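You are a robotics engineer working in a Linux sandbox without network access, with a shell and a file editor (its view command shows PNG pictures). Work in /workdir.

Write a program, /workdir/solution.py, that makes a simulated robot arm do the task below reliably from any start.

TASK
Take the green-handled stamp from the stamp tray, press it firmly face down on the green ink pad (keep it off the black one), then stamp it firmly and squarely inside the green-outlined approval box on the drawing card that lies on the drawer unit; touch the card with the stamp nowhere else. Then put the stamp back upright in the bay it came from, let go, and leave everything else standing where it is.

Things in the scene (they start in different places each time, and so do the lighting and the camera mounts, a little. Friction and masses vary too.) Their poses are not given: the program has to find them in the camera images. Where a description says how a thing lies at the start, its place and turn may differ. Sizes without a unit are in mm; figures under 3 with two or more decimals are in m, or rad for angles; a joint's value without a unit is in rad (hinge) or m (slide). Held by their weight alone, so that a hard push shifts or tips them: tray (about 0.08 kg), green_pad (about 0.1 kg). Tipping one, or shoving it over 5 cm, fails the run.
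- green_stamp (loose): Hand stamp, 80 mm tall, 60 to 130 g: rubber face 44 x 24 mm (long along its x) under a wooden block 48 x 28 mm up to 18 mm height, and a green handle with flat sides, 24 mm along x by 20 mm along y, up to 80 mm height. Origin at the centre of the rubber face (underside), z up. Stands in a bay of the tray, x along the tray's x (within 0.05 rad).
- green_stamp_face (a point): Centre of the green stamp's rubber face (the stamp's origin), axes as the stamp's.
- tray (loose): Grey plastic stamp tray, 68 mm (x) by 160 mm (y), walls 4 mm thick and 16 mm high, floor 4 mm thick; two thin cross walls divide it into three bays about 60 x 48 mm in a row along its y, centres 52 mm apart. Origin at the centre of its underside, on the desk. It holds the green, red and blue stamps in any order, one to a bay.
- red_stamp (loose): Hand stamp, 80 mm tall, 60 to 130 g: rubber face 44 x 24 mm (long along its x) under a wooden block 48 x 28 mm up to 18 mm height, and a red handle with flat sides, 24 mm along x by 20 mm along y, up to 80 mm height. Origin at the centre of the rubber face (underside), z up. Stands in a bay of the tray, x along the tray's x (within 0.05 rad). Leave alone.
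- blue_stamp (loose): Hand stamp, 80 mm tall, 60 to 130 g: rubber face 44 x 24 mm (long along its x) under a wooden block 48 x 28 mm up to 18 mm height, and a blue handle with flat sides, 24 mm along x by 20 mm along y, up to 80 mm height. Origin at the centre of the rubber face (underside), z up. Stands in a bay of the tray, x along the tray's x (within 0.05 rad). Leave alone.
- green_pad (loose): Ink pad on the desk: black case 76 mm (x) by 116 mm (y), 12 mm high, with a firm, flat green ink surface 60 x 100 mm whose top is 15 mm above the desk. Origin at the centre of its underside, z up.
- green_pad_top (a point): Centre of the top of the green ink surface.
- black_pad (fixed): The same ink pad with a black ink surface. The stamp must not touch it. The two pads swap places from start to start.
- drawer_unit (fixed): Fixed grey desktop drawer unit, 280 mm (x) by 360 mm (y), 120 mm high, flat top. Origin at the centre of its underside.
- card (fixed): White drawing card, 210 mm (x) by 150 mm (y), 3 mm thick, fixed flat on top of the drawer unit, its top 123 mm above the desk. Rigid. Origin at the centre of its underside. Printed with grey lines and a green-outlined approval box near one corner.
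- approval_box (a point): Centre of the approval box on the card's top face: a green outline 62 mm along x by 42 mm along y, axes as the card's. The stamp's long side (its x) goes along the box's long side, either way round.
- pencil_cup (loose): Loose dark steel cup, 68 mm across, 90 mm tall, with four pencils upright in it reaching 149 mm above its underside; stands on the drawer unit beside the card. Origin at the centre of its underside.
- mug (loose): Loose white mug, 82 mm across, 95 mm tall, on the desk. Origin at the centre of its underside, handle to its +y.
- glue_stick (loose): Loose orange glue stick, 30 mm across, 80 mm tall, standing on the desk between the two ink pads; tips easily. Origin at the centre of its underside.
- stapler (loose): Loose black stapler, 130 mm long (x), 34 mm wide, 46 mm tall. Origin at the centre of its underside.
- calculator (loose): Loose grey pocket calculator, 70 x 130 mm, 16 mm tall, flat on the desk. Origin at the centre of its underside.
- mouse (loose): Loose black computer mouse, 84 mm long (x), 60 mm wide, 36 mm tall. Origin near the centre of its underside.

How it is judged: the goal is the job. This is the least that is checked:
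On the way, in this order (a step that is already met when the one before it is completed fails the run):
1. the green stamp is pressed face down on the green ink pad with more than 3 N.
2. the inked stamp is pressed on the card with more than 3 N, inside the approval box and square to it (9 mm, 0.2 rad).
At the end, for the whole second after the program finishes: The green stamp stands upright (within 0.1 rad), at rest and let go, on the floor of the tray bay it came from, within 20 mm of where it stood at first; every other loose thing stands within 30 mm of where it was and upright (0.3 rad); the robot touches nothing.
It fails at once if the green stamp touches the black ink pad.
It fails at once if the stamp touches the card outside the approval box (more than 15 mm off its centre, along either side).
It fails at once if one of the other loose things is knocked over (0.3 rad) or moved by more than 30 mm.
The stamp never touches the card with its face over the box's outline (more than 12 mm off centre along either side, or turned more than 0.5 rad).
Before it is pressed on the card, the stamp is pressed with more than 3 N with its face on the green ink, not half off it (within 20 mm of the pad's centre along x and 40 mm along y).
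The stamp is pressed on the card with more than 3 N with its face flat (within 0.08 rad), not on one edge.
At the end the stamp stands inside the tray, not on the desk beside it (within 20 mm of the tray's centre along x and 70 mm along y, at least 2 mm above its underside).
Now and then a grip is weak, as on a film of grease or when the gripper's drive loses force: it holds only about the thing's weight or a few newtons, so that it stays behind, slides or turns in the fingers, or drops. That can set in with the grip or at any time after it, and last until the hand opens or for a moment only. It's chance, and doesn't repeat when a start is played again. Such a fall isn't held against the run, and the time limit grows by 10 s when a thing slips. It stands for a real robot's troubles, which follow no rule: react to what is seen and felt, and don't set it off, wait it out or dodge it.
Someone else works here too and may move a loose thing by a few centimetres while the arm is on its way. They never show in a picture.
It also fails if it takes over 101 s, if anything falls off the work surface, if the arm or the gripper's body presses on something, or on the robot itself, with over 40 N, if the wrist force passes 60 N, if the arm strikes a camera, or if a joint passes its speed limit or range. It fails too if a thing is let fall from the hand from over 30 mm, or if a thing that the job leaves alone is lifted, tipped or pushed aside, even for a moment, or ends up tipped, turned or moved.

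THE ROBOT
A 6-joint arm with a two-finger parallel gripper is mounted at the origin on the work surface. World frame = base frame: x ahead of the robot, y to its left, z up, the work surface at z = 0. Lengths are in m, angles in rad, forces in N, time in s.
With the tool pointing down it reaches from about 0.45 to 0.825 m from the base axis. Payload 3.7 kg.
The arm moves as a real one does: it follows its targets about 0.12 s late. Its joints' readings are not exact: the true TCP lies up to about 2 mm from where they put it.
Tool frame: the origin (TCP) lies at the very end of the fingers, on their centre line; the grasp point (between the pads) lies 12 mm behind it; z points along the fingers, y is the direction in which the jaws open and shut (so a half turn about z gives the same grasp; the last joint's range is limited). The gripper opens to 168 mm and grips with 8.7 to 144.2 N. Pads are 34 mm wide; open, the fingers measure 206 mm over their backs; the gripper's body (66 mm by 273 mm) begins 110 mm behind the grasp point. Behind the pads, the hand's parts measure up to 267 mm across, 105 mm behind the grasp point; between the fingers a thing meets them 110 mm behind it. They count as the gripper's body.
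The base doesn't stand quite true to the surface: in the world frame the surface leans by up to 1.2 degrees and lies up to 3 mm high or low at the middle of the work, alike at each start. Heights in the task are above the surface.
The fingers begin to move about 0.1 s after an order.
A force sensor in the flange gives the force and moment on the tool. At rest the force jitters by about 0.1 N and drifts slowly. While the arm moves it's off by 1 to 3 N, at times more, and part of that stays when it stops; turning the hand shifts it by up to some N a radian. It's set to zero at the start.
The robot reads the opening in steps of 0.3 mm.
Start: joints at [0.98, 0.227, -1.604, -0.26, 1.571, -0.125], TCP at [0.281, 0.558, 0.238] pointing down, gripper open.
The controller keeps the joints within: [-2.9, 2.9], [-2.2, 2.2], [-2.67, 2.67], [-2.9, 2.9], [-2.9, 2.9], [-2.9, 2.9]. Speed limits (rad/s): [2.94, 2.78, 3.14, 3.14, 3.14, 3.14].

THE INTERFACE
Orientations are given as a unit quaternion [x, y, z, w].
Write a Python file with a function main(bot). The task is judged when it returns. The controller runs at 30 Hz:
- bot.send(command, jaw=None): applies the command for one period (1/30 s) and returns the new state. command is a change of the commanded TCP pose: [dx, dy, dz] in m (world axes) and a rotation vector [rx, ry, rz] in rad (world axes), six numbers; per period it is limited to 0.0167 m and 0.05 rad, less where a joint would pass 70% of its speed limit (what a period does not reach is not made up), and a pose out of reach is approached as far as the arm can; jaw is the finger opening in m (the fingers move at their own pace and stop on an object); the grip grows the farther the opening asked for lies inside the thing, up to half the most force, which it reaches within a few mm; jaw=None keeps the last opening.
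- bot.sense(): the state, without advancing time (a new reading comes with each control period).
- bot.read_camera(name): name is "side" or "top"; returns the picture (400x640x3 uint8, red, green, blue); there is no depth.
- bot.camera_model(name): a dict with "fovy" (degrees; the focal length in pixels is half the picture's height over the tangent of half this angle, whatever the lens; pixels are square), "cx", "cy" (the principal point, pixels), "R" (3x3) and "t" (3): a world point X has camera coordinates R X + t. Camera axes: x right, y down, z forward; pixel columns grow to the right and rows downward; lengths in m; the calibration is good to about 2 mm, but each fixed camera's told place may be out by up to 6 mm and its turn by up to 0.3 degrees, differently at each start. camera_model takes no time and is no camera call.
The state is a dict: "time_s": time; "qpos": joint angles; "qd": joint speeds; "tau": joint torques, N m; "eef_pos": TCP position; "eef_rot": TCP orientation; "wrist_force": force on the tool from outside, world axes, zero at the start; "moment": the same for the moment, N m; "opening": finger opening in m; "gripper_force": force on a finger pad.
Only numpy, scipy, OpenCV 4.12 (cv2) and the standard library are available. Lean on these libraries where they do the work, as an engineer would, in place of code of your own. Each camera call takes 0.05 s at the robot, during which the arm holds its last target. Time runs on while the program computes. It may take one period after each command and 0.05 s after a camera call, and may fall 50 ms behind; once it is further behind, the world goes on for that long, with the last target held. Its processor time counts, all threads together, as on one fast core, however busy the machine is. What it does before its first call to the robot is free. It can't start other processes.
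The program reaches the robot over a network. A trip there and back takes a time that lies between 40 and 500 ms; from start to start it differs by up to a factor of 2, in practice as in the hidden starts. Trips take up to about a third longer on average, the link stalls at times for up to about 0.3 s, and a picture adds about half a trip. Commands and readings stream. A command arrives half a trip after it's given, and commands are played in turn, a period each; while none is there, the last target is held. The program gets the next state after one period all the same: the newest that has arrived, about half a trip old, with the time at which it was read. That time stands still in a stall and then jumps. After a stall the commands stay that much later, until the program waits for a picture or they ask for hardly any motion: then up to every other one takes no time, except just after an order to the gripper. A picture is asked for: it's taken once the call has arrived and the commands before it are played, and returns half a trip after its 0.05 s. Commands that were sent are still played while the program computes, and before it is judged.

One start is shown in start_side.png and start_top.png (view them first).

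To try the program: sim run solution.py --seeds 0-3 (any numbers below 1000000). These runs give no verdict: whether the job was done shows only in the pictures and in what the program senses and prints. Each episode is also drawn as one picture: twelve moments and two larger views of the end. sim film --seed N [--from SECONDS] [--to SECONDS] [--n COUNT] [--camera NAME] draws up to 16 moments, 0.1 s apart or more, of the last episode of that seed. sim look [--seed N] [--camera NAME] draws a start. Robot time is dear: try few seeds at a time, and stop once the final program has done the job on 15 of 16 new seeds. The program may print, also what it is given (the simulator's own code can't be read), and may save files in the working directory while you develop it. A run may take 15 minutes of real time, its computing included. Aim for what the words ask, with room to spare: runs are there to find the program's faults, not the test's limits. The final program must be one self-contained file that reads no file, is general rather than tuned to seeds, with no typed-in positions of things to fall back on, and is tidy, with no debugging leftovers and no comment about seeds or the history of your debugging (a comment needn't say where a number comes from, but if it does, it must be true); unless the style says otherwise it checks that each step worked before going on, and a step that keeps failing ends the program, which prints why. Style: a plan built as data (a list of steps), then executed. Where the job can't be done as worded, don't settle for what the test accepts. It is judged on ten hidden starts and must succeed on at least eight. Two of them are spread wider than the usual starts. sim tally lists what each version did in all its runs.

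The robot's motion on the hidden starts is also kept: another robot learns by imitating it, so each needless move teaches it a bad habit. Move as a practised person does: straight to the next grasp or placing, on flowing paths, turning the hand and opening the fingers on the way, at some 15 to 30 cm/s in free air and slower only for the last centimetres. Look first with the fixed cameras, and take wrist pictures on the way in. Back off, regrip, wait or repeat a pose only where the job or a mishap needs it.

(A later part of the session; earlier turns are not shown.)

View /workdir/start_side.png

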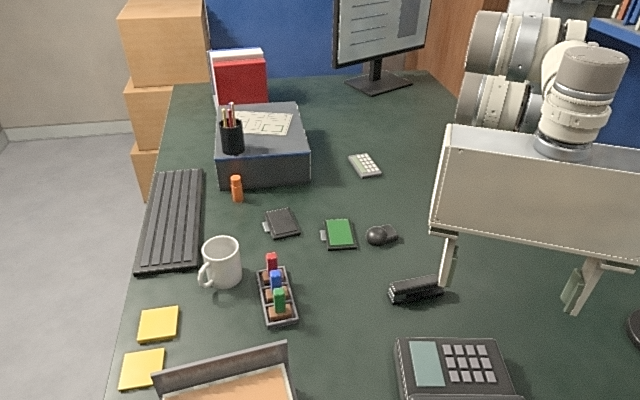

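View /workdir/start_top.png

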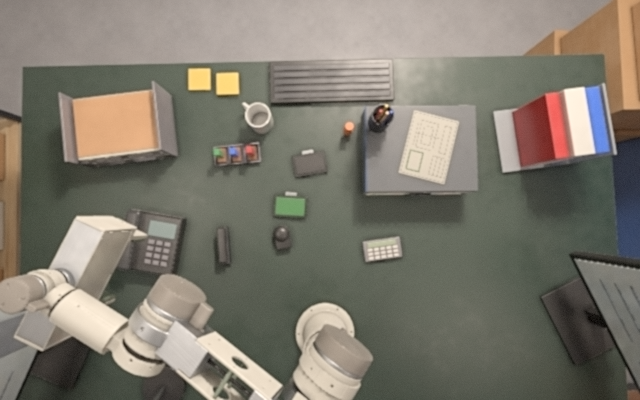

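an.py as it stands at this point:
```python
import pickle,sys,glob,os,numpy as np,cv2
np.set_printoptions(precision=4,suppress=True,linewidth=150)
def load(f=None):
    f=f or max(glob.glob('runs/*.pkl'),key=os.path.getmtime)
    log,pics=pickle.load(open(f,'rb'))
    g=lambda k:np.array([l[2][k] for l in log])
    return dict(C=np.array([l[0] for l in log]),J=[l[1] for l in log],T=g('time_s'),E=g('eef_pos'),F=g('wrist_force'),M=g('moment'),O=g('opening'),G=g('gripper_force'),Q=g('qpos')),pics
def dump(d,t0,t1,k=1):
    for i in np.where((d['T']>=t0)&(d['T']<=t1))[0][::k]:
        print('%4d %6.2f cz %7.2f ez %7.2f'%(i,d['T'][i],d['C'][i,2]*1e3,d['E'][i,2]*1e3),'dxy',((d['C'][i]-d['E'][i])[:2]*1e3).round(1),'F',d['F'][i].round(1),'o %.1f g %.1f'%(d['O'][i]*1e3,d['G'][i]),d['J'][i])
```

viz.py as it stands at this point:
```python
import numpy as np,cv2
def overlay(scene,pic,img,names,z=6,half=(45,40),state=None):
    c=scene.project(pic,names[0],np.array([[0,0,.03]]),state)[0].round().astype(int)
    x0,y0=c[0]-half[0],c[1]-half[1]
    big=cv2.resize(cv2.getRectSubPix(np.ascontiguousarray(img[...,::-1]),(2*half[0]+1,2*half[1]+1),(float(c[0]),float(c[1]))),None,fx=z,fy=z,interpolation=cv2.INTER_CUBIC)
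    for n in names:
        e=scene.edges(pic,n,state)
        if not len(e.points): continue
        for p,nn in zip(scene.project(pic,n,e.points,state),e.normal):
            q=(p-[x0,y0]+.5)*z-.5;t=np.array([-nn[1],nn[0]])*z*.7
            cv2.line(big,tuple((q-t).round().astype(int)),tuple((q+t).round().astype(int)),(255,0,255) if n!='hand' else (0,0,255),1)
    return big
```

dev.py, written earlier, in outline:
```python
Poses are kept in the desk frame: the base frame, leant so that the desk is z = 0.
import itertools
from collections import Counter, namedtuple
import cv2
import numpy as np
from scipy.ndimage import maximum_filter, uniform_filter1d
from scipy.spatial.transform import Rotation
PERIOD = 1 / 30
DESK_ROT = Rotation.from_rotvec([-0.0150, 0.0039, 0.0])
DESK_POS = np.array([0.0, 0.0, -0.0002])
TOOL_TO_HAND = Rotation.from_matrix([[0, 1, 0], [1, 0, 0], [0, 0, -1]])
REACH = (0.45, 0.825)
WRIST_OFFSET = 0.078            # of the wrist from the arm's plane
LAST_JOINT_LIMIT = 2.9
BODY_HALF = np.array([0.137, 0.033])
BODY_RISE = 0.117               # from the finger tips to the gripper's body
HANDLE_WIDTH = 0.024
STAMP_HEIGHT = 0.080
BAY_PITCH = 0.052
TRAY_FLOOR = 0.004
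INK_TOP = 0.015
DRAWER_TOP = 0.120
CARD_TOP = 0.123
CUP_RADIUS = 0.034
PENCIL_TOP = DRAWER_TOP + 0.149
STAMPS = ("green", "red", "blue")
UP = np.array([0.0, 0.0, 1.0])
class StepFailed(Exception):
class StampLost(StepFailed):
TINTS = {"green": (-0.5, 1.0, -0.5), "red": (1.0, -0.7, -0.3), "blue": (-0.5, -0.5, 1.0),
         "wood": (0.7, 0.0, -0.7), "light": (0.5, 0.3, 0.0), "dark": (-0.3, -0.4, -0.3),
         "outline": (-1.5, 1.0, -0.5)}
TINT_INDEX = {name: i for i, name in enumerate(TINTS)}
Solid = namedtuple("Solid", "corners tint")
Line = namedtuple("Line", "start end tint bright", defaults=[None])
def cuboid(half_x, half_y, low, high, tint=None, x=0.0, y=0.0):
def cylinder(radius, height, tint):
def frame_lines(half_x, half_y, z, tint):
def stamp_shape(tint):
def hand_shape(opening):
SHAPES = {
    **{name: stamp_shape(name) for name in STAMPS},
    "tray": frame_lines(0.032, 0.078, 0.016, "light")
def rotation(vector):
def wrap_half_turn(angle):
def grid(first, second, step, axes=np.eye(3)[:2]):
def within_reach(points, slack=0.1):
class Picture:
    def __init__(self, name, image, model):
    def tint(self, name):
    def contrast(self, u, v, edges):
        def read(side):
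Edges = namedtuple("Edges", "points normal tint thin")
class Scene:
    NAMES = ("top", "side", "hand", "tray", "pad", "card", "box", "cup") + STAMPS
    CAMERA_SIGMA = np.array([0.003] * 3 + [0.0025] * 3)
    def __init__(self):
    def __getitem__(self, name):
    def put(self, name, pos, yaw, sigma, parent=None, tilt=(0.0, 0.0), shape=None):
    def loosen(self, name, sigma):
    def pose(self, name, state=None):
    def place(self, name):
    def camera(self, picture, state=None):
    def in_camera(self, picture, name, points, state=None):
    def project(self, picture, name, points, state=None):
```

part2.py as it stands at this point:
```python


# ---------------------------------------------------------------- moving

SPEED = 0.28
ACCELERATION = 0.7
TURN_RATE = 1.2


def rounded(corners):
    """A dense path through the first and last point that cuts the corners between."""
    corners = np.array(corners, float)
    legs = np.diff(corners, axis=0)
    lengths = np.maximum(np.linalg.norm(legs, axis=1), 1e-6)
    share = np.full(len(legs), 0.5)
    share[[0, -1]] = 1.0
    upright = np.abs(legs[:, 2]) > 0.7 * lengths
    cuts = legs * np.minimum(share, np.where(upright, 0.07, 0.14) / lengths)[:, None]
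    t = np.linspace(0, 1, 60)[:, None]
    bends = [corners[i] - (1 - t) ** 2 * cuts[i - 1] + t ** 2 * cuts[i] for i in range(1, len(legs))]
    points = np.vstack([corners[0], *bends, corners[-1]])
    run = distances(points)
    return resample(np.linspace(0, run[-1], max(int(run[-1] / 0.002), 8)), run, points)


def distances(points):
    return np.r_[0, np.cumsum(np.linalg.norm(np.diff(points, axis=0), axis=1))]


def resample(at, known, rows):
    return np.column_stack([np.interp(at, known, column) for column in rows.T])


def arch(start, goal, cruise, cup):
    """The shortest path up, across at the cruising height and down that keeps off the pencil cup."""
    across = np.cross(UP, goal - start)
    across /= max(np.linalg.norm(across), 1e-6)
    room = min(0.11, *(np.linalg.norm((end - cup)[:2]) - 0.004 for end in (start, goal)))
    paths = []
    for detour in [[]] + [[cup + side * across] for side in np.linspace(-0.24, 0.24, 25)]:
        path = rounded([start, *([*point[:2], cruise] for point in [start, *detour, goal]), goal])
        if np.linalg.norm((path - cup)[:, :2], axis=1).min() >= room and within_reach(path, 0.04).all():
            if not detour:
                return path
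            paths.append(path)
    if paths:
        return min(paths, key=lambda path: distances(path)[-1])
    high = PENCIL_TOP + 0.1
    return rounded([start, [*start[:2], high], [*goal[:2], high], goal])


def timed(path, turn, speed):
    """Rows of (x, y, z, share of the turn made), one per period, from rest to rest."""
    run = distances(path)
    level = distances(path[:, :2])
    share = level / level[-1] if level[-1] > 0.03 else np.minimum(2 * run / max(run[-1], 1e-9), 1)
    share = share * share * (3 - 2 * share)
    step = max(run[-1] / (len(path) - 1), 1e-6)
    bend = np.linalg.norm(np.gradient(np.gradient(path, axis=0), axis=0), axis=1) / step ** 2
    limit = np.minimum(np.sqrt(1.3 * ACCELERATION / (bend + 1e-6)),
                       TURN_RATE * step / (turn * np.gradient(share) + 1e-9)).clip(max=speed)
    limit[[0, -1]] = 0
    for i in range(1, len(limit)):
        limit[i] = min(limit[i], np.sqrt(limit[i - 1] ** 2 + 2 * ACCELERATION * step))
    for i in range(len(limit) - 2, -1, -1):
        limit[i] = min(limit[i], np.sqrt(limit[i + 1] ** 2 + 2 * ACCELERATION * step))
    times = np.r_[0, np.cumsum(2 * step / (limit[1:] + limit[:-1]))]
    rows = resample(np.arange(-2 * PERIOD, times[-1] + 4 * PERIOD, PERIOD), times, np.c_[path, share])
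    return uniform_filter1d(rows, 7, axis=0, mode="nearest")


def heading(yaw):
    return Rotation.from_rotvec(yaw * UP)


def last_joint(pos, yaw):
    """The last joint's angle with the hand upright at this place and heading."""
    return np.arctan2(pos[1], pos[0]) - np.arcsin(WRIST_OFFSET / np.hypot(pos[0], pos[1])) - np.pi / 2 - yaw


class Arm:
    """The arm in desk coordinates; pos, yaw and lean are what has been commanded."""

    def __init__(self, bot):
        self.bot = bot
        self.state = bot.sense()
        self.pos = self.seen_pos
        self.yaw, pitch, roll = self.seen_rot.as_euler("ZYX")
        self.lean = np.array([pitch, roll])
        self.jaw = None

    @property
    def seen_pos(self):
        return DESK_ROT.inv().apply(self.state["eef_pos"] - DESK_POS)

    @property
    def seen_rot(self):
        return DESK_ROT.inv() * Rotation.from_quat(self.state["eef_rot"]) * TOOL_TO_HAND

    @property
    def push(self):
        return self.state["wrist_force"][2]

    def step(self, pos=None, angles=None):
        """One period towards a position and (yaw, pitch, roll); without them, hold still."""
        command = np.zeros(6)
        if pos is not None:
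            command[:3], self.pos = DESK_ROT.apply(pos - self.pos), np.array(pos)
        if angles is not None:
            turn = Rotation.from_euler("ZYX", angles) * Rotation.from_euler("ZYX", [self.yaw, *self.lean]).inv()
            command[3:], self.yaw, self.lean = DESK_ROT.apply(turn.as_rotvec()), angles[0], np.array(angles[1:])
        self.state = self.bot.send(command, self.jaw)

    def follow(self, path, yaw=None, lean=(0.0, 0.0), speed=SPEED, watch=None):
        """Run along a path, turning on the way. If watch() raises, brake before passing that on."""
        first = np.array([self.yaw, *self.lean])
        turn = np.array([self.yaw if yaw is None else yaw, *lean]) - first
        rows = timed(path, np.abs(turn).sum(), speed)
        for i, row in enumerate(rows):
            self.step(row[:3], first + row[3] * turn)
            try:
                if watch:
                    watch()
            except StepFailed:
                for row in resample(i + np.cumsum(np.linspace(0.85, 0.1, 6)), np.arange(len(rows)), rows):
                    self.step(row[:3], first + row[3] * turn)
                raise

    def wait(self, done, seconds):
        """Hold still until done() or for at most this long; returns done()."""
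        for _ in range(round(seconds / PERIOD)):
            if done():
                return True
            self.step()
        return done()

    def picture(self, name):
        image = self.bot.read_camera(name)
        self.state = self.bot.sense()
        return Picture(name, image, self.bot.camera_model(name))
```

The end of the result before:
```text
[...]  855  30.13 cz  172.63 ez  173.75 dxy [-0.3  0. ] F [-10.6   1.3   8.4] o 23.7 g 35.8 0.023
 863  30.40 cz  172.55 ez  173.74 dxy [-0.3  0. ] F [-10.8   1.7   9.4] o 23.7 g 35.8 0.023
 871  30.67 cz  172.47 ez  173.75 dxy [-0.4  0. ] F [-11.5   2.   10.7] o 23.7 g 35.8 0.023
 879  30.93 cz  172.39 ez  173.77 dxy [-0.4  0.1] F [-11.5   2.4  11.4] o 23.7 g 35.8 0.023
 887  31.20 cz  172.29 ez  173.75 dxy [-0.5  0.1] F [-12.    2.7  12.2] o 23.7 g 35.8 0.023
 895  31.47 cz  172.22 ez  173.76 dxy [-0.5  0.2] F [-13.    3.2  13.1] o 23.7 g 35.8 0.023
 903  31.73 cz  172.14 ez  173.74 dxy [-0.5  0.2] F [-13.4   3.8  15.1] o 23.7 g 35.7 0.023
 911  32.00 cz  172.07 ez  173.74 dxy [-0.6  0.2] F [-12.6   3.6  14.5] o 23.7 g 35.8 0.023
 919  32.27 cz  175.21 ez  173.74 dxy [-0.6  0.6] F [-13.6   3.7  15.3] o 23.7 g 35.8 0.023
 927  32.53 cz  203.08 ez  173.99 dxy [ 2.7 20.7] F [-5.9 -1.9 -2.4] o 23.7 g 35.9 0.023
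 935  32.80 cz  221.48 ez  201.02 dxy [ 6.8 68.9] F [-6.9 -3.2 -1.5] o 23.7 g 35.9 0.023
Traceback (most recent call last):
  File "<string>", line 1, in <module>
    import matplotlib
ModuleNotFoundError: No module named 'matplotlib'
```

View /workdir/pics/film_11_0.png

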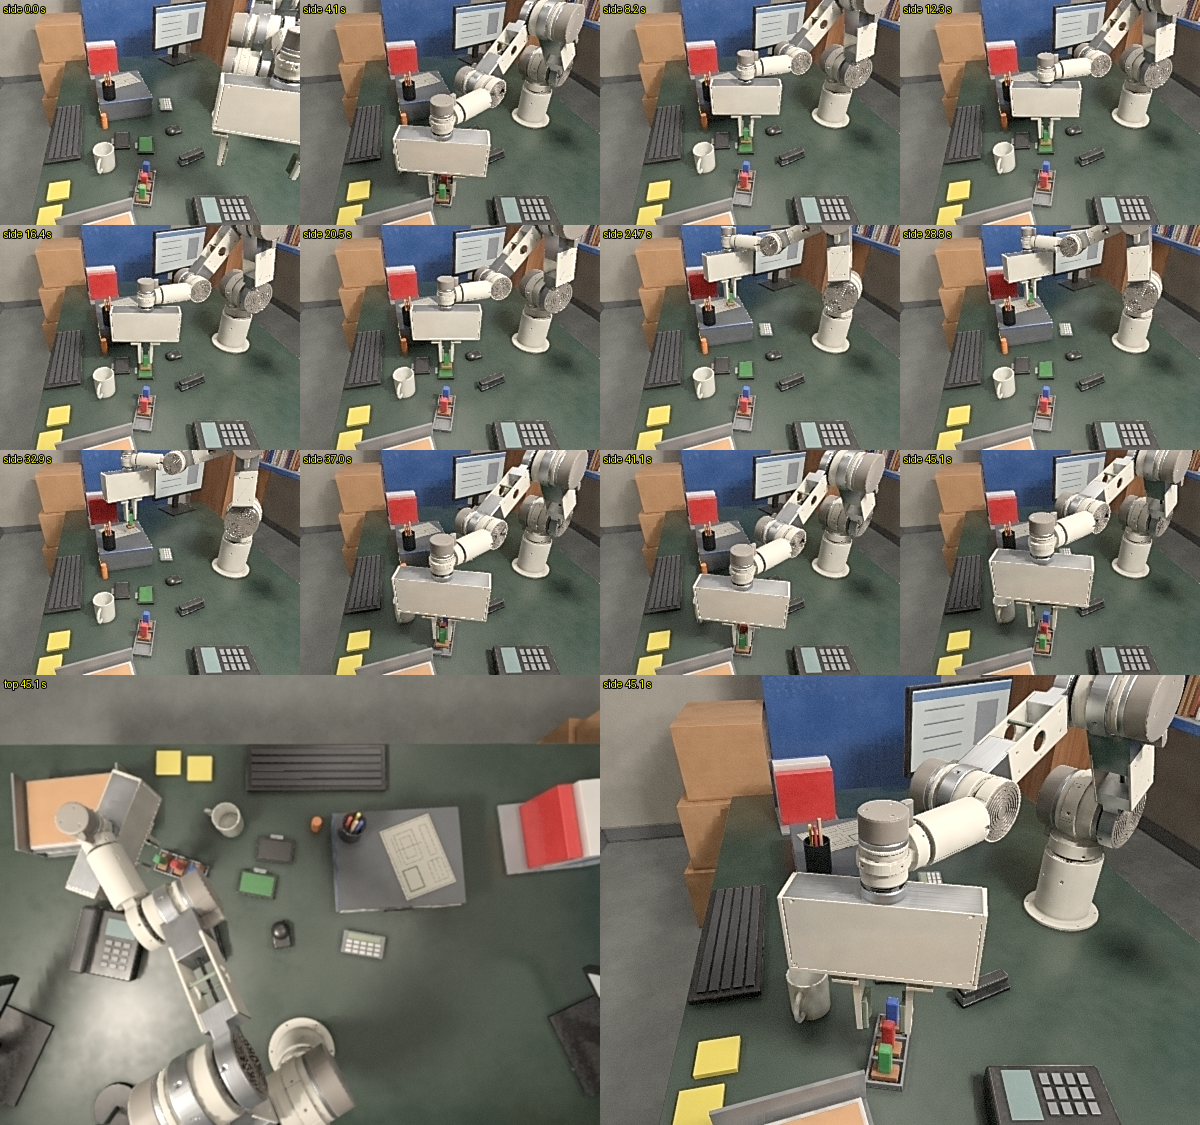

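```bash
cd /workdir; cat > show.py <<'E'
import sys,glob,os,pickle,importlib
from an import *
from viz import overlay
import dev as S
def scene_of(p):
    sc=S.Scene();r=p['scene'];sc.mean=r['mean'].copy();sc.cov=r['cov'].copy();sc.parent=dict(r['parent'])
    sc.shapes={n:(S.hand_shape(r['hand']) if n=='hand' else S.SHAPES[n]) for n in sc.parent};return sc
if __name__=='__main__':
  rows=[]
  for f in sys.argv[1:] or [None]:
    d,pics=load(f);out=[]
    for p in pics[2:]:
        if 'scene' not in p: continue
        sc=scene_of(p);pic=S.Picture(p['name'],p['im'],p['m'])
        out.append(overlay(sc,pic,p['im'],['green']+[n for n in sc.parent if n!='green'],z=4 if len(sys.argv)>2 else 6,half=(40,50) if len(sys.argv)>2 else (28,60)))
    out=(out+[out[0]*0]*5)[:5] if len(sys.argv)>2 else out
    rows.append(np.hstack(out))
  cv2.imwrite('a.png',np.vstack(rows))
E
python3 show.py
```

View /workdir/a.png

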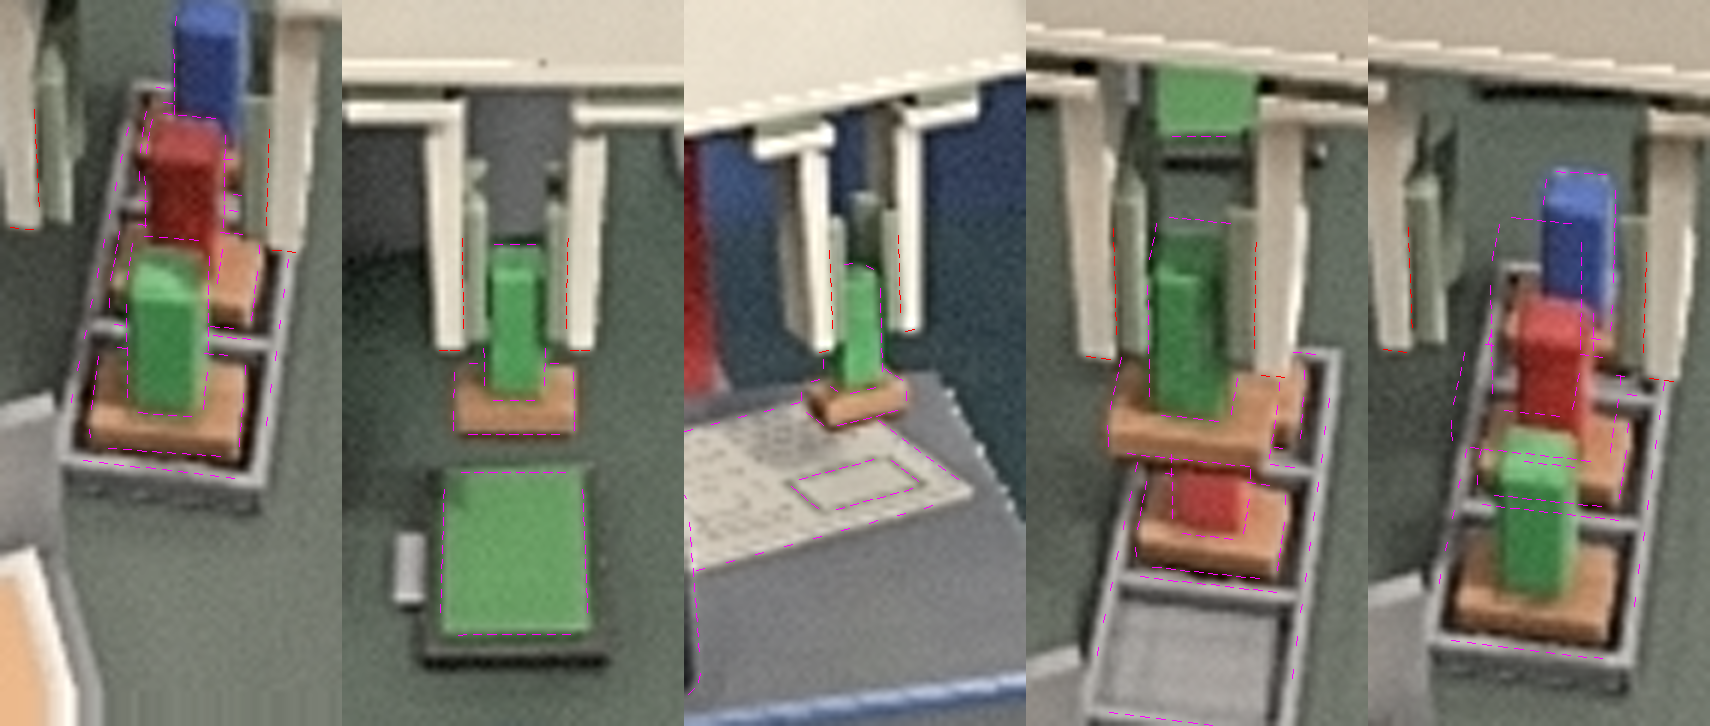

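```bash
cd /workdir; cat > part3.py <<'E'


# ---------------------------------------------------------------- the job

GRIP_HEIGHT = 0.048             # of the finger tips above the stamp's face
JAW_OPEN = 0.052
JAW_SHUT = HANDLE_WIDTH - 0.0006
JAW_TIGHT = HANDLE_WIDTH - 0.008
HOVER = {"pad": 0.070, "box": 0.040, "bay": 0.115}      # of the face above each target, for a look
CRUISE = {"pad": 0.140, "box": 0.190, "bay": 0.175}     # of the face above the desk, on the way there
NEAR_SPEED = 0.15
CREEP_SPEED = 0.008
LEAD = 0.0016                   # of the command over the arm's reading; bounds the force on contact
TRIES = 4


class Job:
    """The steps of the job. Each checks its own outcome and raises StepFailed if it is bad."""

    def __init__(self, bot):
        self.arm = Arm(bot)
        self.home = self.arm.pos, self.arm.yaw
        self.scene = None
        self.bay = None
        self.flip = 0.0                 # half turn of the hand against the things' headings
        self.hand_error = np.zeros(3)   # where the camera sees the hand, less the arm's reading
        self.rest_push = 0.0            # the force sensor's upward reading without contact
        self.depth = GRIP_HEIGHT        # of the held stamp's face under the finger tips
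        self.stand = None               # where the stamp last stood, and its heading

    # ---- helpers

    def target(self, name):
        """Where the stamp's face should go, and its heading there."""
        if name == "box":
            return self.scene.place("box")
        if name == "pad":
            return self.inking_spot()
        rot, pos = self.scene.pose("tray")
        return pos + rot @ [0, self.bay * BAY_PITCH, TRAY_FLOOR], self.scene.place("tray")[1]

    def inking_spot(self):
        """The spot nearest the ink's middle that keeps the gripper's body off the pencil cup."""
        (centre, pad_yaw), cup = self.scene.place("pad"), self.scene.place("cup")[0]
        spots = []
        for shift, turn in itertools.product(np.linspace(-0.024, 0.024, 7), np.linspace(-0.3, 0.3, 7)):
            pos, yaw = centre + heading(pad_yaw).apply([0, shift, 0]), pad_yaw + turn
            beyond = np.abs(heading(-yaw).apply(cup - pos)[:2]) - BODY_HALF
            room = np.linalg.norm(np.maximum(beyond, 0)) - CUP_RADIUS
            spots.append((10 * max(0.035 - room, 0) + abs(shift) + 0.1 * abs(turn), pos, yaw))
        return min(spots, key=lambda spot: spot[0])[1:]

    def hand_yaw(self, yaw):
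        return wrap_half_turn(yaw) + self.flip

    def look(self):
        """A side picture, with the camera's error corrected by the fingers in it."""
        arm, scene = self.arm, self.scene
        for _ in range(2):
            arm.step()
        picture = arm.picture("side")
        self.rest_push = arm.push
        scene.put("hand", arm.seen_pos, arm.yaw, [0.001] * 3 + [0] * 3, shape=hand_shape(arm.state["opening"]))
        scene.fit(picture, ["hand"], scene.align(picture, ["hand"]))
        self.hand_error = (scene["hand"][:3] - arm.seen_pos) * [1, 1, 0]
        return picture

    def track(self, picture, names):
        """Find a loose thing again, which someone may have moved. Returns how far it went."""
        scene = self.scene
        state, _ = scene.search([picture], names, grid(0.066, 0.066, 0.003), np.linspace(-0.3, 0.3, 5))
        state, match = scene.search([picture], names, grid(0.005, 0.005, 0.001), np.linspace(-0.09, 0.09, 5), state)
        change = (state - scene.mean)[scene.slot[names[0]]]
        print("DBG", names[0], "match", round(match, 2), change.round(4), self.hand_error.round(4))
        if match < 0.2:
            raise StepFailed(f"cannot see the {names[0]}")
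        moved = np.linalg.norm(change[:2]) > 0.005 or abs(change[5]) > 0.1
        scene.loosen(names[0], flat_sigma(0.05, 0.3) if moved else flat_sigma(0.001, 0.01))
        scene.fit(picture, names, state)

    def watch_grip(self):
        """Squeeze harder while the grip feels slack; if the fingers then close, the stamp is gone."""
        arm = self.arm
        if arm.state["opening"] < HANDLE_WIDTH - 0.004:
            raise StampLost("the stamp slipped out of the fingers")
        arm.jaw = JAW_SHUT if arm.state["gripper_force"] > 4 else JAW_TIGHT

    def watch_way(self):
        if self.arm.push - self.rest_push > 10:
            raise StepFailed("something is in the way")

    def watch_both(self):
        self.watch_grip()
        self.watch_way()

    def open_hand(self):
        self.arm.jaw = JAW_OPEN
        if not self.arm.wait(lambda: self.arm.state["opening"] > HANDLE_WIDTH + 0.002, 2.0):
            raise StepFailed("the fingers do not open")

    def close_hand(self):
        """Grip the handle of the stamp that stands at self.stand."""
        arm = self.arm
        arm.jaw = JAW_SHUT
        arm.wait(lambda: arm.state["opening"] < HANDLE_WIDTH + 0.001 or arm.state["gripper_force"] > 4, 2.0)
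        arm.wait(lambda: arm.state["gripper_force"] > 4, 0.3)
        print("DBG grip", arm.state["gripper_force"], arm.state["opening"], arm.state["wrist_force"].round(1))
        if arm.state["opening"] > HANDLE_WIDTH + 0.002:
            raise StampLost("the fingers closed on something other than the handle's flats")
        self.note_depth(arm.seen_pos[2] - self.stand[0][2])

    def note_depth(self, depth):
        self.depth = depth
        self.scene.put("green", -depth * UP, 0, [0.0003, 0.0015, 0.001, 0, 0, 0], parent="hand")

    def regrip(self):
        """Take a fresh grip on the stamp while it stands on a surface."""
        arm = self.arm
        self.open_hand()
        arm.follow(rounded([arm.pos, [*arm.pos[:2], self.stand[0][2] + GRIP_HEIGHT]]), speed=NEAR_SPEED)
        self.close_hand()

    def check_held_stamp(self, picture):
        """See how deep the stamp hangs in the fingers. Returns whether it has slid."""
        scene = self.scene
        state, match = scene.search([picture], ["green"], np.arange(-0.035, 0.012, 0.001)[:, None] * UP)
        slide = (state - scene.mean)[scene.slot["green"]][2]
        slid = abs(slide) > 0.0035 and match > 0.25
        if slid:
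            print(f"The stamp has slid {-1000 * slide:.0f} mm in the fingers.")
            scene.loosen("green", [0, 0.002, 0.03, 0, 0, 0])
        scene.fit(picture, ["green"], state if slid else None)
        print("DBG held", round(match, 2), round(slide, 4), scene["green"].round(4))
        if slid:
            self.depth = -scene["green"][2]
        return slid

    def bear_down(self, force, seconds, doubt):
        """Creep down until the stamp has borne this force for a while; False if it slides instead.

        Readings come late, so below the height at which contact is due the command stays
        within a short lead of the newest reading.
        """
        arm = self.arm
        due = self.stand[0][2] + self.depth
        lead, borne, touched = LEAD, 0.0, False
        for _ in range(round(8 / PERIOD)):
            self.watch_grip()
            push, height = arm.push - self.rest_push, arm.seen_pos[2]
            if push > 3 and not touched:
                touched = True
                print("DBG contact", self.stand[0].round(3), round((height - due) * 1000, 2), "t", arm.state["time_s"])
            if height < due - doubt - 0.004:
                return False
            if push > force:
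                borne += PERIOD
                if borne >= seconds:
                    print("DBG end", arm.state["wrist_force"].round(1), round(push, 1), round((height - due) * 1000, 2), "t", arm.state["time_s"])
                    return True
                z = arm.pos[2] + (0.0001 if push > 30 else 0)
            else:
                lead = min(lead + 0.001 * PERIOD * (push > 3), 2 * LEAD)
                z = np.clip(min(height - lead, due + doubt), arm.pos[2] - CREEP_SPEED * PERIOD, arm.pos[2])
            arm.step([*arm.pos[:2], z])
        return False

    def lower(self, name):
        """Bring the held stamp's face to just above its target."""
        arm, scene = self.arm, self.scene
        pos, yaw = self.stand = self.target(name)
        face = heading(self.hand_yaw(yaw)).apply([*scene["green"][:2], -self.depth])
        goal = pos - face - self.hand_error + (0.002 + self.doubt) * UP
        bend = [*goal[:2], max(arm.pos[2] - 0.022, (arm.pos[2] + goal[2]) / 2)]
        if np.linalg.norm((goal - arm.pos)[:2]) > 0.008:
            bend[2] = arm.pos[2]
        arm.follow(rounded([arm.pos, bend, goal], drop=0.02), self.hand_yaw(yaw), speed=NEAR_SPEED, watch=self.watch_both)

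    # ---- steps

    def survey(self):
        self.first_pictures = self.arm.picture("top"), self.arm.picture("side")
        self.scene, self.bay = survey(*self.first_pictures)
        stations = [self.target(name) for name in HOVER]
        self.flip = min((0.0, np.pi), key=lambda flip: flip + 100 * max(
            0.0, *(abs(last_joint(pos, wrap_half_turn(yaw) + flip)) - LAST_JOINT_LIMIT + 0.08 for pos, yaw in stations)))

    def reach(self):
        arm, scene = self.arm, self.scene
        pos, yaw = scene.place("green")
        above = pos + (STAMP_HEIGHT + 0.03) * UP
        arm.jaw = JAW_OPEN
        if arm.pos[2] > above[2] + 0.1 and scene.parent["green"] == "tray" and arm.pos[1] > pos[1]:
            path = rounded([arm.pos, above + 0.06 * UP, above])
        else:
            path = arch(arm.pos, above, max(above[2] + 0.02, min(arm.pos[2], 0.18), 0.14), scene.place("cup")[0])
        arm.follow(path, self.hand_yaw(yaw))
        self.track(self.look(), ("tray",) + STAMPS if scene.parent["green"] == "tray" else ("green",))

    def grasp(self):
        arm = self.arm
        pos, yaw = self.stand = self.scene.place("green")
        goal = pos + GRIP_HEIGHT * UP - self.hand_error
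        bend = [*goal[:2], arm.pos[2] - (0.015 if np.linalg.norm((goal - arm.pos)[:2]) < 0.008 else 0)]
        arm.follow(rounded([arm.pos, bend, goal], drop=0.02), self.hand_yaw(yaw), speed=NEAR_SPEED, watch=self.watch_way)
        self.close_hand()

    def carry(self, name):
        arm, scene = self.arm, self.scene
        pos, yaw = self.target(name)
        hang = self.depth * UP
        cruise = max(CRUISE[name], arm.pos[2] - self.depth + 0.01)
        path = arch(arm.pos - hang, pos + HOVER[name] * UP, cruise, scene.place("cup")[0])
        arm.follow(path + hang, self.hand_yaw(yaw), watch=self.watch_grip)
        picture = self.look()
        self.watch_grip()
        self.doubt = 0.004 if self.check_held_stamp(picture) else 0.0005
        if name == "box":
            scene.fit(picture, ["card", "box"])
        else:
            self.track(picture, ("pad",) if name == "pad" else ("tray", "red", "blue"))

    def press(self, name):
        self.lower(name)
        for _ in range(TRIES):
            if self.bear_down(9.0, 0.25, self.doubt):
                self.depth = self.arm.seen_pos[2] - self.stand[0][2] if self.doubt > 0.001 else self.depth
                if abs(self.depth - GRIP_HEIGHT) > 0.005:
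                    self.regrip()
                return
            print("The stamp slides in the fingers; taking a fresh grip.")
            self.regrip()
            self.doubt = 0.0005
        raise StepFailed("the stamp will not bear a firm press")

    def set_down(self):
        self.lower("bay")
        self.bear_down(2.5, PERIOD, self.doubt)
        self.open_hand()

    def withdraw(self):
        arm, scene = self.arm, self.scene
        arm.follow(rounded([arm.pos, [*arm.pos[:2], STAMP_HEIGHT + 0.05]]))
        scene.put("green", (0, self.bay * BAY_PITCH, TRAY_FLOOR), 0, flat_sigma(0.01, 0.2), parent="tray")
        picture = self.look()
        state, match = scene.search([picture], ["green"], grid(0.012, 0.012, 0.001), np.linspace(-0.2, 0.2, 5))
        print("DBG final", round(match, 2), state[scene.slot["green"]].round(4))
        if match < 0.3:
            raise StampLost("the stamp does not stand in its bay")

    def find_stamp(self):
        arm, scene = self.arm, self.scene
        self.open_hand()
        pos, yaw = self.stand
        scene.put("green", pos, yaw, flat_sigma(0.03, 0.3))
        picture = self.look()
        state, match = scene.search([picture], ["green"], grid(0.02, 0.02, 0.002), np.linspace(-0.45, 0.45, 7))
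        print("DBG refind", round(match, 2), state[scene.slot["green"]].round(4))
        if match > 0.4:
            scene.fit(picture, ["green"], state)
            return
        arm.follow(arch(arm.pos, self.home[0], max(arm.pos[2], self.home[0][2]) + 0.01, scene.place("cup")[0]), self.home[1])
        arm.picture("top"), arm.picture("side")
        raise SystemExit


# ---------------------------------------------------------------- the plan

# `approach` lists the steps that lead up to a step again when it has failed.
Step = namedtuple("Step", "label action args approach", defaults=[(), ()])

REACH_STAMP = Step("reach for the stamp", Job.reach)
GRASP = Step("grasp the stamp", Job.grasp, approach=[REACH_STAMP])
TO_PAD = Step("carry the stamp to the green pad", Job.carry, ["pad"])
TO_BOX = Step("carry the stamp to the approval box", Job.carry, ["box"])
TO_BAY = Step("carry the stamp to its bay", Job.carry, ["bay"])
SET_DOWN = Step("set the stamp down", Job.set_down, approach=[TO_BAY])

PLAN = [
    Step("look over the desk", Job.survey),
    REACH_STAMP,
    GRASP,
    TO_PAD,
    Step("ink the stamp", Job.press, ["pad"], approach=[TO_PAD]),
    TO_BOX,
    Step("stamp the card", Job.press, ["box"], approach=[TO_BOX]),
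    TO_BAY,
    SET_DOWN,
    Step("withdraw the hand", Job.withdraw, approach=[TO_BAY, SET_DOWN]),
]
FIND_STAMP = Step("find the lost stamp", Job.find_stamp)


def run(job, plan):
    """Execute the steps in order, leading up to a failed one again. Returns whether all worked."""
    steps, failures = list(plan), Counter()
    while steps:
        step = steps.pop(0)
        print("DBG", step.label, job.arm.state["time_s"])
        try:
            step.action(job, *step.args)
        except StepFailed as failure:
            failures[step.label] += 1
            print(f"Could not {step.label}: {failure}.")
            if failures[step.label] == TRIES:
                print(f"Giving up after {TRIES} tries.")
                return False
            again = [*step.approach, step]
            if isinstance(failure, StampLost):
                again = [FIND_STAMP] + ([] if step is GRASP else [REACH_STAMP, GRASP]) + again
            steps[:0] = again
    return True


def main(bot):
    if run(Job(bot), PLAN):
        print("The card is stamped and the stamp is back in its bay.")
E
python3 - <<'E'
s=open('part2.py').read()
s=s.replace('def rounded(corners):\n    """A dense path through the first and last point that cuts the corners between."""','def rounded(corners, drop=0.07):\n    """A dense path from the first to the last point that cuts the corners between,\n    by at most `drop` of an upright leg."""').replace("np.where(upright, 0.07, 0.14)","np.where(upright, drop, 0.14)")
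open('part2.py','w').write(s)
E
cat part1.py part2.py part3.py logger.py > dev.py; sim run dev.py --seeds 1-6
```

```text
seed 1: ran (23.39 s, 0.35 s of it while the program computed)
  peaks (forces smoothed over 0.04 s; joint_speed as a share of its limit): {'wrist_N': 15.62, 'joint_speed': 0.48}
  printed:
    DBG look over the desk 0.0
    DBG reach for the stamp 0.3417
    DBG tray match 0.5 [0. 0. 0. 0. 0. 0.] [ 0.0001  0.0002 -0.    ]
    DBG grasp the stamp 2.5167
    DBG grip 4.257396385073662 0.024408 [ 1.9  4.2 -0.7]
    DBG carry the stamp to the green pad 3.9167
    DBG held 0.47 0.001 [-0.     -0.0003 -0.049   0.      0.      0.    ]
    DBG pad match 0.52 [0. 0. 0. 0. 0. 0.] [-0.0005  0.0002 -0.    ]
    DBG ink the stamp 6.975
    DBG contact [ 0.417 -0.049  0.015] -0.37 t 8.9333
    DBG end [ 0.2  2.8 11. ] 11.7 -0.96 t 9.4417
    DBG carry the stamp to the approval box 9.4417
    DBG held 0.38 -0.001 [ 0.     -0.0003 -0.0491  0.      0.      0.    ]
    DBG stamp the card 11.8667
    DBG contact [ 0.473 -0.299  0.123] -1.43 t 13.825
    DBG end [-5.   8.  12.9] 14.0 -1.51 t 14.1333
    DBG carry the stamp to its bay 14.1333
    The stamp has slid -4 mm in the fingers.
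    DBG held 0.29 0.004 [ 0.     -0.0017 -0.0474  0.      0.      0.    ]
    DBG tray match 0.57 [0.    0.001 0.    0.    0.    0.   ] [ 0.0003  0.     -0.    ]
    DBG set the stamp down 17.825
    DBG end [0.6 2.6 1.9] 3.0 0.77 t 20.65
    DBG withdraw the hand 20.8917
    DBG final 0.45 [-0.0006  0.0013  0.004   0.      0.      0.    ]
    The card is stamped and the stamp is back in its bay.
    /workdir/runs/r214785105.pkl
seed 2: ran (23.38 s, 0.33 s of it while the program computed)
  peaks (forces smoothed over 0.04 s; joint_speed as a share of its limit): {'wrist_N': 16.75, 'joint_speed': 0.29}; upsets: ['green_pad was moved 19 mm at 6.0 s']
  printed:
    DBG look over the desk 0.0
    DBG reach for the stamp 0.3
    DBG tray match 0.53 [0. 0. 0. 0. 0. 0.] [ 0.0008  0.0002 -0.    ]
    DBG grasp the stamp 2.4
    DBG grip 17.387033700942993 0.024069 [ 0.2 -0.2 -0.4]
    DBG carry the stamp to the green pad 3.85
    DBG held 0.5 0.0 [-0.     -0.0003 -0.0491  0.      0.      0.    ]
    DBG pad match 0.48 [ 0.017 -0.011  0.     0.     0.     0.   ] [0.0002 0.     0.    ]
    DBG ink the stamp 6.7
    DBG contact [0.724 0.047 0.015] 0.05 t 8.7
    DBG end [-2.1  1.   9.7] 10.5 -0.05 t 9.4333
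    DBG carry the stamp to the approval box 9.4333
    DBG held 0.5 0.0 [-0.     -0.0004 -0.0491  0.      0.      0.    ]
    DBG stamp the card 12.6167
    DBG contact [ 0.498 -0.31   0.123] -0.54 t 14.3167
    DBG end [-7.3  4.9 13.5] 14.3 -0.59 t 14.7167
    DBG carry the stamp to its bay 14.7167
    DBG held 0.51 0.0 [ 0.0001 -0.0007 -0.0493  0.      0.      0.    ]
    DBG tray match 0.55 [0.    0.001 0.    0.    0.    0.   ] [ 0.0003  0.0002 -0.    ]
    DBG set the stamp down 18.1917
    DBG contact [0.439 0.369 0.004] -0.04 t 20.6167
    DBG end [-1.2 -0.7  4.4] 4.8 -0.04 t 20.6167
    DBG withdraw the hand 20.8833
    DBG final 0.51 [0.0016 0.0535 0.004  0.     0.     0.    ]
    The card is stamped and the stamp is back in its bay.
    /workdir/runs/r214785351.pkl
seed 3: ran (23.42 s, 0.33 s of it while the program computed)
  peaks (forces smoothed over 0.04 s; joint_speed as a share of its limit): {'wrist_N': 15.27, 'joint_speed': 0.36}; upsets: ['green_pad was moved 25 mm at 2.8 s']
  printed:
    DBG look over the desk 0.0
    DBG reach for the stamp 0.4583
    DBG tray match 0.57 [0. 0. 0. 0. 0. 0.] [ 0.0001 -0.      0.    ]
    DBG grasp the stamp 3.4917
    DBG grip 5.517338141798973 0.024069 [-0.9  0.2 -1.3]
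    DBG carry the stamp to the green pad 4.9583
    DBG held 0.52 0.0 [-0.     -0.0005 -0.0489  0.      0.      0.    ]
    DBG pad match 0.49 [-0.013  0.022  0.     0.     0.     0.   ] [-0.0003  0.      0.    ]
    DBG ink the stamp 7.2333
    DBG contact [ 0.442 -0.034  0.015] -0.23 t 9.5333
    DBG end [-3.   0.8 10.1] 11.1 -0.29 t 9.8
    DBG carry the stamp to the approval box 9.8
    DBG held 0.5 0.001 [-0.     -0.0006 -0.0487  0.      0.      0.    ]
    DBG stamp the card 12.575
    DBG contact [ 0.448 -0.377  0.123] -0.84 t 14.5333
    DBG end [-7.4  3.9 12. ] 13.2 -0.91 t 14.975
    DBG carry the stamp to its bay 14.975
    DBG held 0.41 0.0 [ 0.     -0.001  -0.0489  0.      0.      0.    ]
    DBG tray match 0.58 [0. 0. 0. 0. 0. 0.] [0.0001 0.     0.    ]
    DBG set the stamp down 18.05
    DBG contact [0.559 0.136 0.004] -0.1 t 20.5083
    DBG end [-3.1  0.3  6.2] 7.5 -0.1 t 20.5083
    DBG withdraw the hand 20.8
    DBG final 0.51 [ 0.0019 -0.0541  0.004   0.      0.      0.    ]
    The card is stamped and the stamp is back in its bay.
    /workdir/runs/r214783986.pkl
seed 4: ran (24.13 s, 0.33 s of it while the program computed)
  peaks (forces smoothed over 0.04 s; joint_speed as a share of its limit): {'wrist_N': 13.29, 'joint_speed': 0.27}
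  printed:
    DBG look over the desk 0.0
    DBG reach for the stamp 0.4333
    DBG tray match 0.47 [0. 0. 0. 0. 0. 0.] [-0.0003 -0.0003  0.    ]
    DBG grasp the stamp 3.2
    DBG grip 9.094480723142624 0.024747 [ 1.  -0.1 -0.1]
    DBG carry the stamp to the green pad 4.8167
    DBG held 0.38 0.002 [-0.0001 -0.0004 -0.0484  0.      0.      0.    ]
    DBG pad match 0.49 [ 0.     0.     0.     0.     0.    -0.045] [-0.     -0.0002  0.    ]
    DBG ink the stamp 7.6917
    DBG contact [ 0.593 -0.051  0.015] -0.17 t 9.7583
    DBG end [-1.  -0.8 10.4] 11.4 -0.19 t 10.0917
    DBG carry the stamp to the approval box 10.0917
    DBG held 0.36 -0.001 [-0.0001 -0.0004 -0.0485  0.      0.      0.    ]
    DBG stamp the card 12.8167
    DBG contact [ 0.54  -0.356  0.123] -0.69 t 14.75
    DBG end [-3.2  1.8 10.9] 11.6 -0.68 t 15.2167
    DBG carry the stamp to its bay 15.2167
    DBG held 0.29 0.002 [-0.0002 -0.0016 -0.0486  0.      0.      0.    ]
    DBG tray match 0.5 [0.    0.001 0.    0.    0.    0.   ] [-0.0003 -0.0002  0.    ]
    DBG set the stamp down 18.8083
    DBG contact [0.632 0.317 0.004] -0.04 t 21.2417
    DBG end [-1.3 -0.6  3.7] 4.6 -0.04 t 21.2417
    DBG withdraw the hand 21.5417
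    DBG final 0.37 [0.0007 0.0012 0.004  0.     0.     0.    ]
    The card is stamped and the stamp is back in its bay.
    /workdir/runs/r214785407.pkl
seed 5: ran (24.17 s, 0.28 s of it while the program computed)
  peaks (forces smoothed over 0.04 s; joint_speed as a share of its limit): {'wrist_N': 15.42, 'joint_speed': 0.24}
  printed:
    DBG look over the desk 0.0
    DBG reach for the stamp 0.4667
    DBG tray match 0.47 [0. 0. 0. 0. 0. 0.] [-0.0002 -0.0003  0.    ]
    DBG grasp the stamp 2.9833
    DBG grip 8.860929608345032 0.024408 [-1.  -0.5 -0.1]
    DBG carry the stamp to the green pad 4.4917
    DBG held 0.49 -0.001 [-0.0001 -0.     -0.0492  0.      0.      0.    ]
    DBG pad match 0.29 [ 0.    -0.006  0.     0.     0.     0.   ] [-0.0004  0.0001  0.    ]
    DBG ink the stamp 6.9083
    DBG contact [0.696 0.162 0.015] -0.03 t 9.0083
    DBG end [-3.1 -1.   8.5] 9.6 -0.05 t 9.375
    DBG carry the stamp to the approval box 9.375
    DBG held 0.49 0.0 [-0.0001 -0.0002 -0.0492  0.      0.      0.    ]
    DBG stamp the card 12.7583
    DBG contact [ 0.576 -0.281  0.123] -0.55 t 14.725
    DBG end [-8.2  2.6 12.5] 13.3 -0.52 t 15.125
    DBG carry the stamp to its bay 15.125
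    DBG held 0.39 0.003 [-0.0002 -0.0012 -0.0492  0.      0.      0.    ]
    DBG tray match 0.51 [0.    0.001 0.    0.    0.    0.   ] [ 0.0002 -0.0002  0.    ]
    DBG set the stamp down 18.775
    DBG contact [0.601 0.392 0.004] -0.06 t 21.2417
    DBG end [-1.5 -1.6  3.9] 4.2 -0.06 t 21.2417
    DBG withdraw the hand 21.5417
    DBG final 0.51 [0.0007 0.0541 0.004  0.     0.     0.    ]
    The card is stamped and the stamp is back in its bay.
    /workdir/runs/r214801125.pkl
seed 6: ran (23.55 s, 0.26 s of it while the program computed)
  peaks (forces smoothed over 0.04 s; joint_speed as a share of its limit): {'wrist_N': 22.0, 'joint_speed': 0.26}
  printed:
    DBG look over the desk 0.0
    DBG reach for the stamp 0.4333
    DBG tray match 0.5 [0. 0. 0. 0. 0. 0.] [ 0.0001 -0.0002 -0.    ]
    DBG grasp the stamp 3.0917
    DBG grip 10.63160553574562 0.024069 [-1.8 -0.1  0.5]
    DBG carry the stamp to the green pad 4.525
    DBG held 0.43 -0.001 [-0.0001 -0.0002 -0.0493  0.      0.      0.    ]
    DBG pad match 0.46 [0. 0. 0. 0. 0. 0.] [-0.0002 -0.0001  0.    ]
    DBG ink the stamp 7.1833
    DBG contact [ 0.672 -0.061  0.015] -0.14 t 9.25
    DBG end [-4.1  0.9 10.1] 10.8 -0.19 t 9.8167
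    DBG carry the stamp to the approval box 9.8167
    DBG held 0.41 0.0 [-0.0001 -0.0001 -0.0492  0.      0.      0.    ]
    DBG stamp the card 12.7417
    DBG contact [ 0.421 -0.289  0.123] -0.69 t 14.6083
    DBG end [-10.9   8.3  18.1] 18.8 -0.72 t 14.975
    DBG carry the stamp to its bay 14.975
    DBG held 0.41 -0.001 [-0.0001  0.0001 -0.0495  0.      0.      0.    ]
    DBG tray match 0.56 [0.    0.001 0.    0.    0.    0.   ] [ 0.0001 -0.     -0.    ]
    DBG set the stamp down 18.2667
    DBG contact [0.546 0.26  0.004] 0.0 t 20.6583
    DBG end [-3.4  0.1  3.6] 4.2 0.0 t 20.6583
    DBG withdraw the hand 20.9583
    DBG final 0.46 [0.001  0.0521 0.004  0.     0.     0.    ]
    The card is stamped and the stamp is back in its bay.
    /workdir/runs/r214801078.pkl
seed 1 drawn, picture: /workdir/pics/film_17_1.png
seed 2 drawn, picture: /workdir/pics/film_17_2.png
seed 3 drawn, picture: /workdir/pics/film_17_3.png
seed 4 drawn, picture: /workdir/pics/film_17_4.png
seed 5 drawn, picture: /workdir/pics/film_17_5.png
seed 6 drawn, picture: /workdir/pics/film_17_6.png
6 run
```

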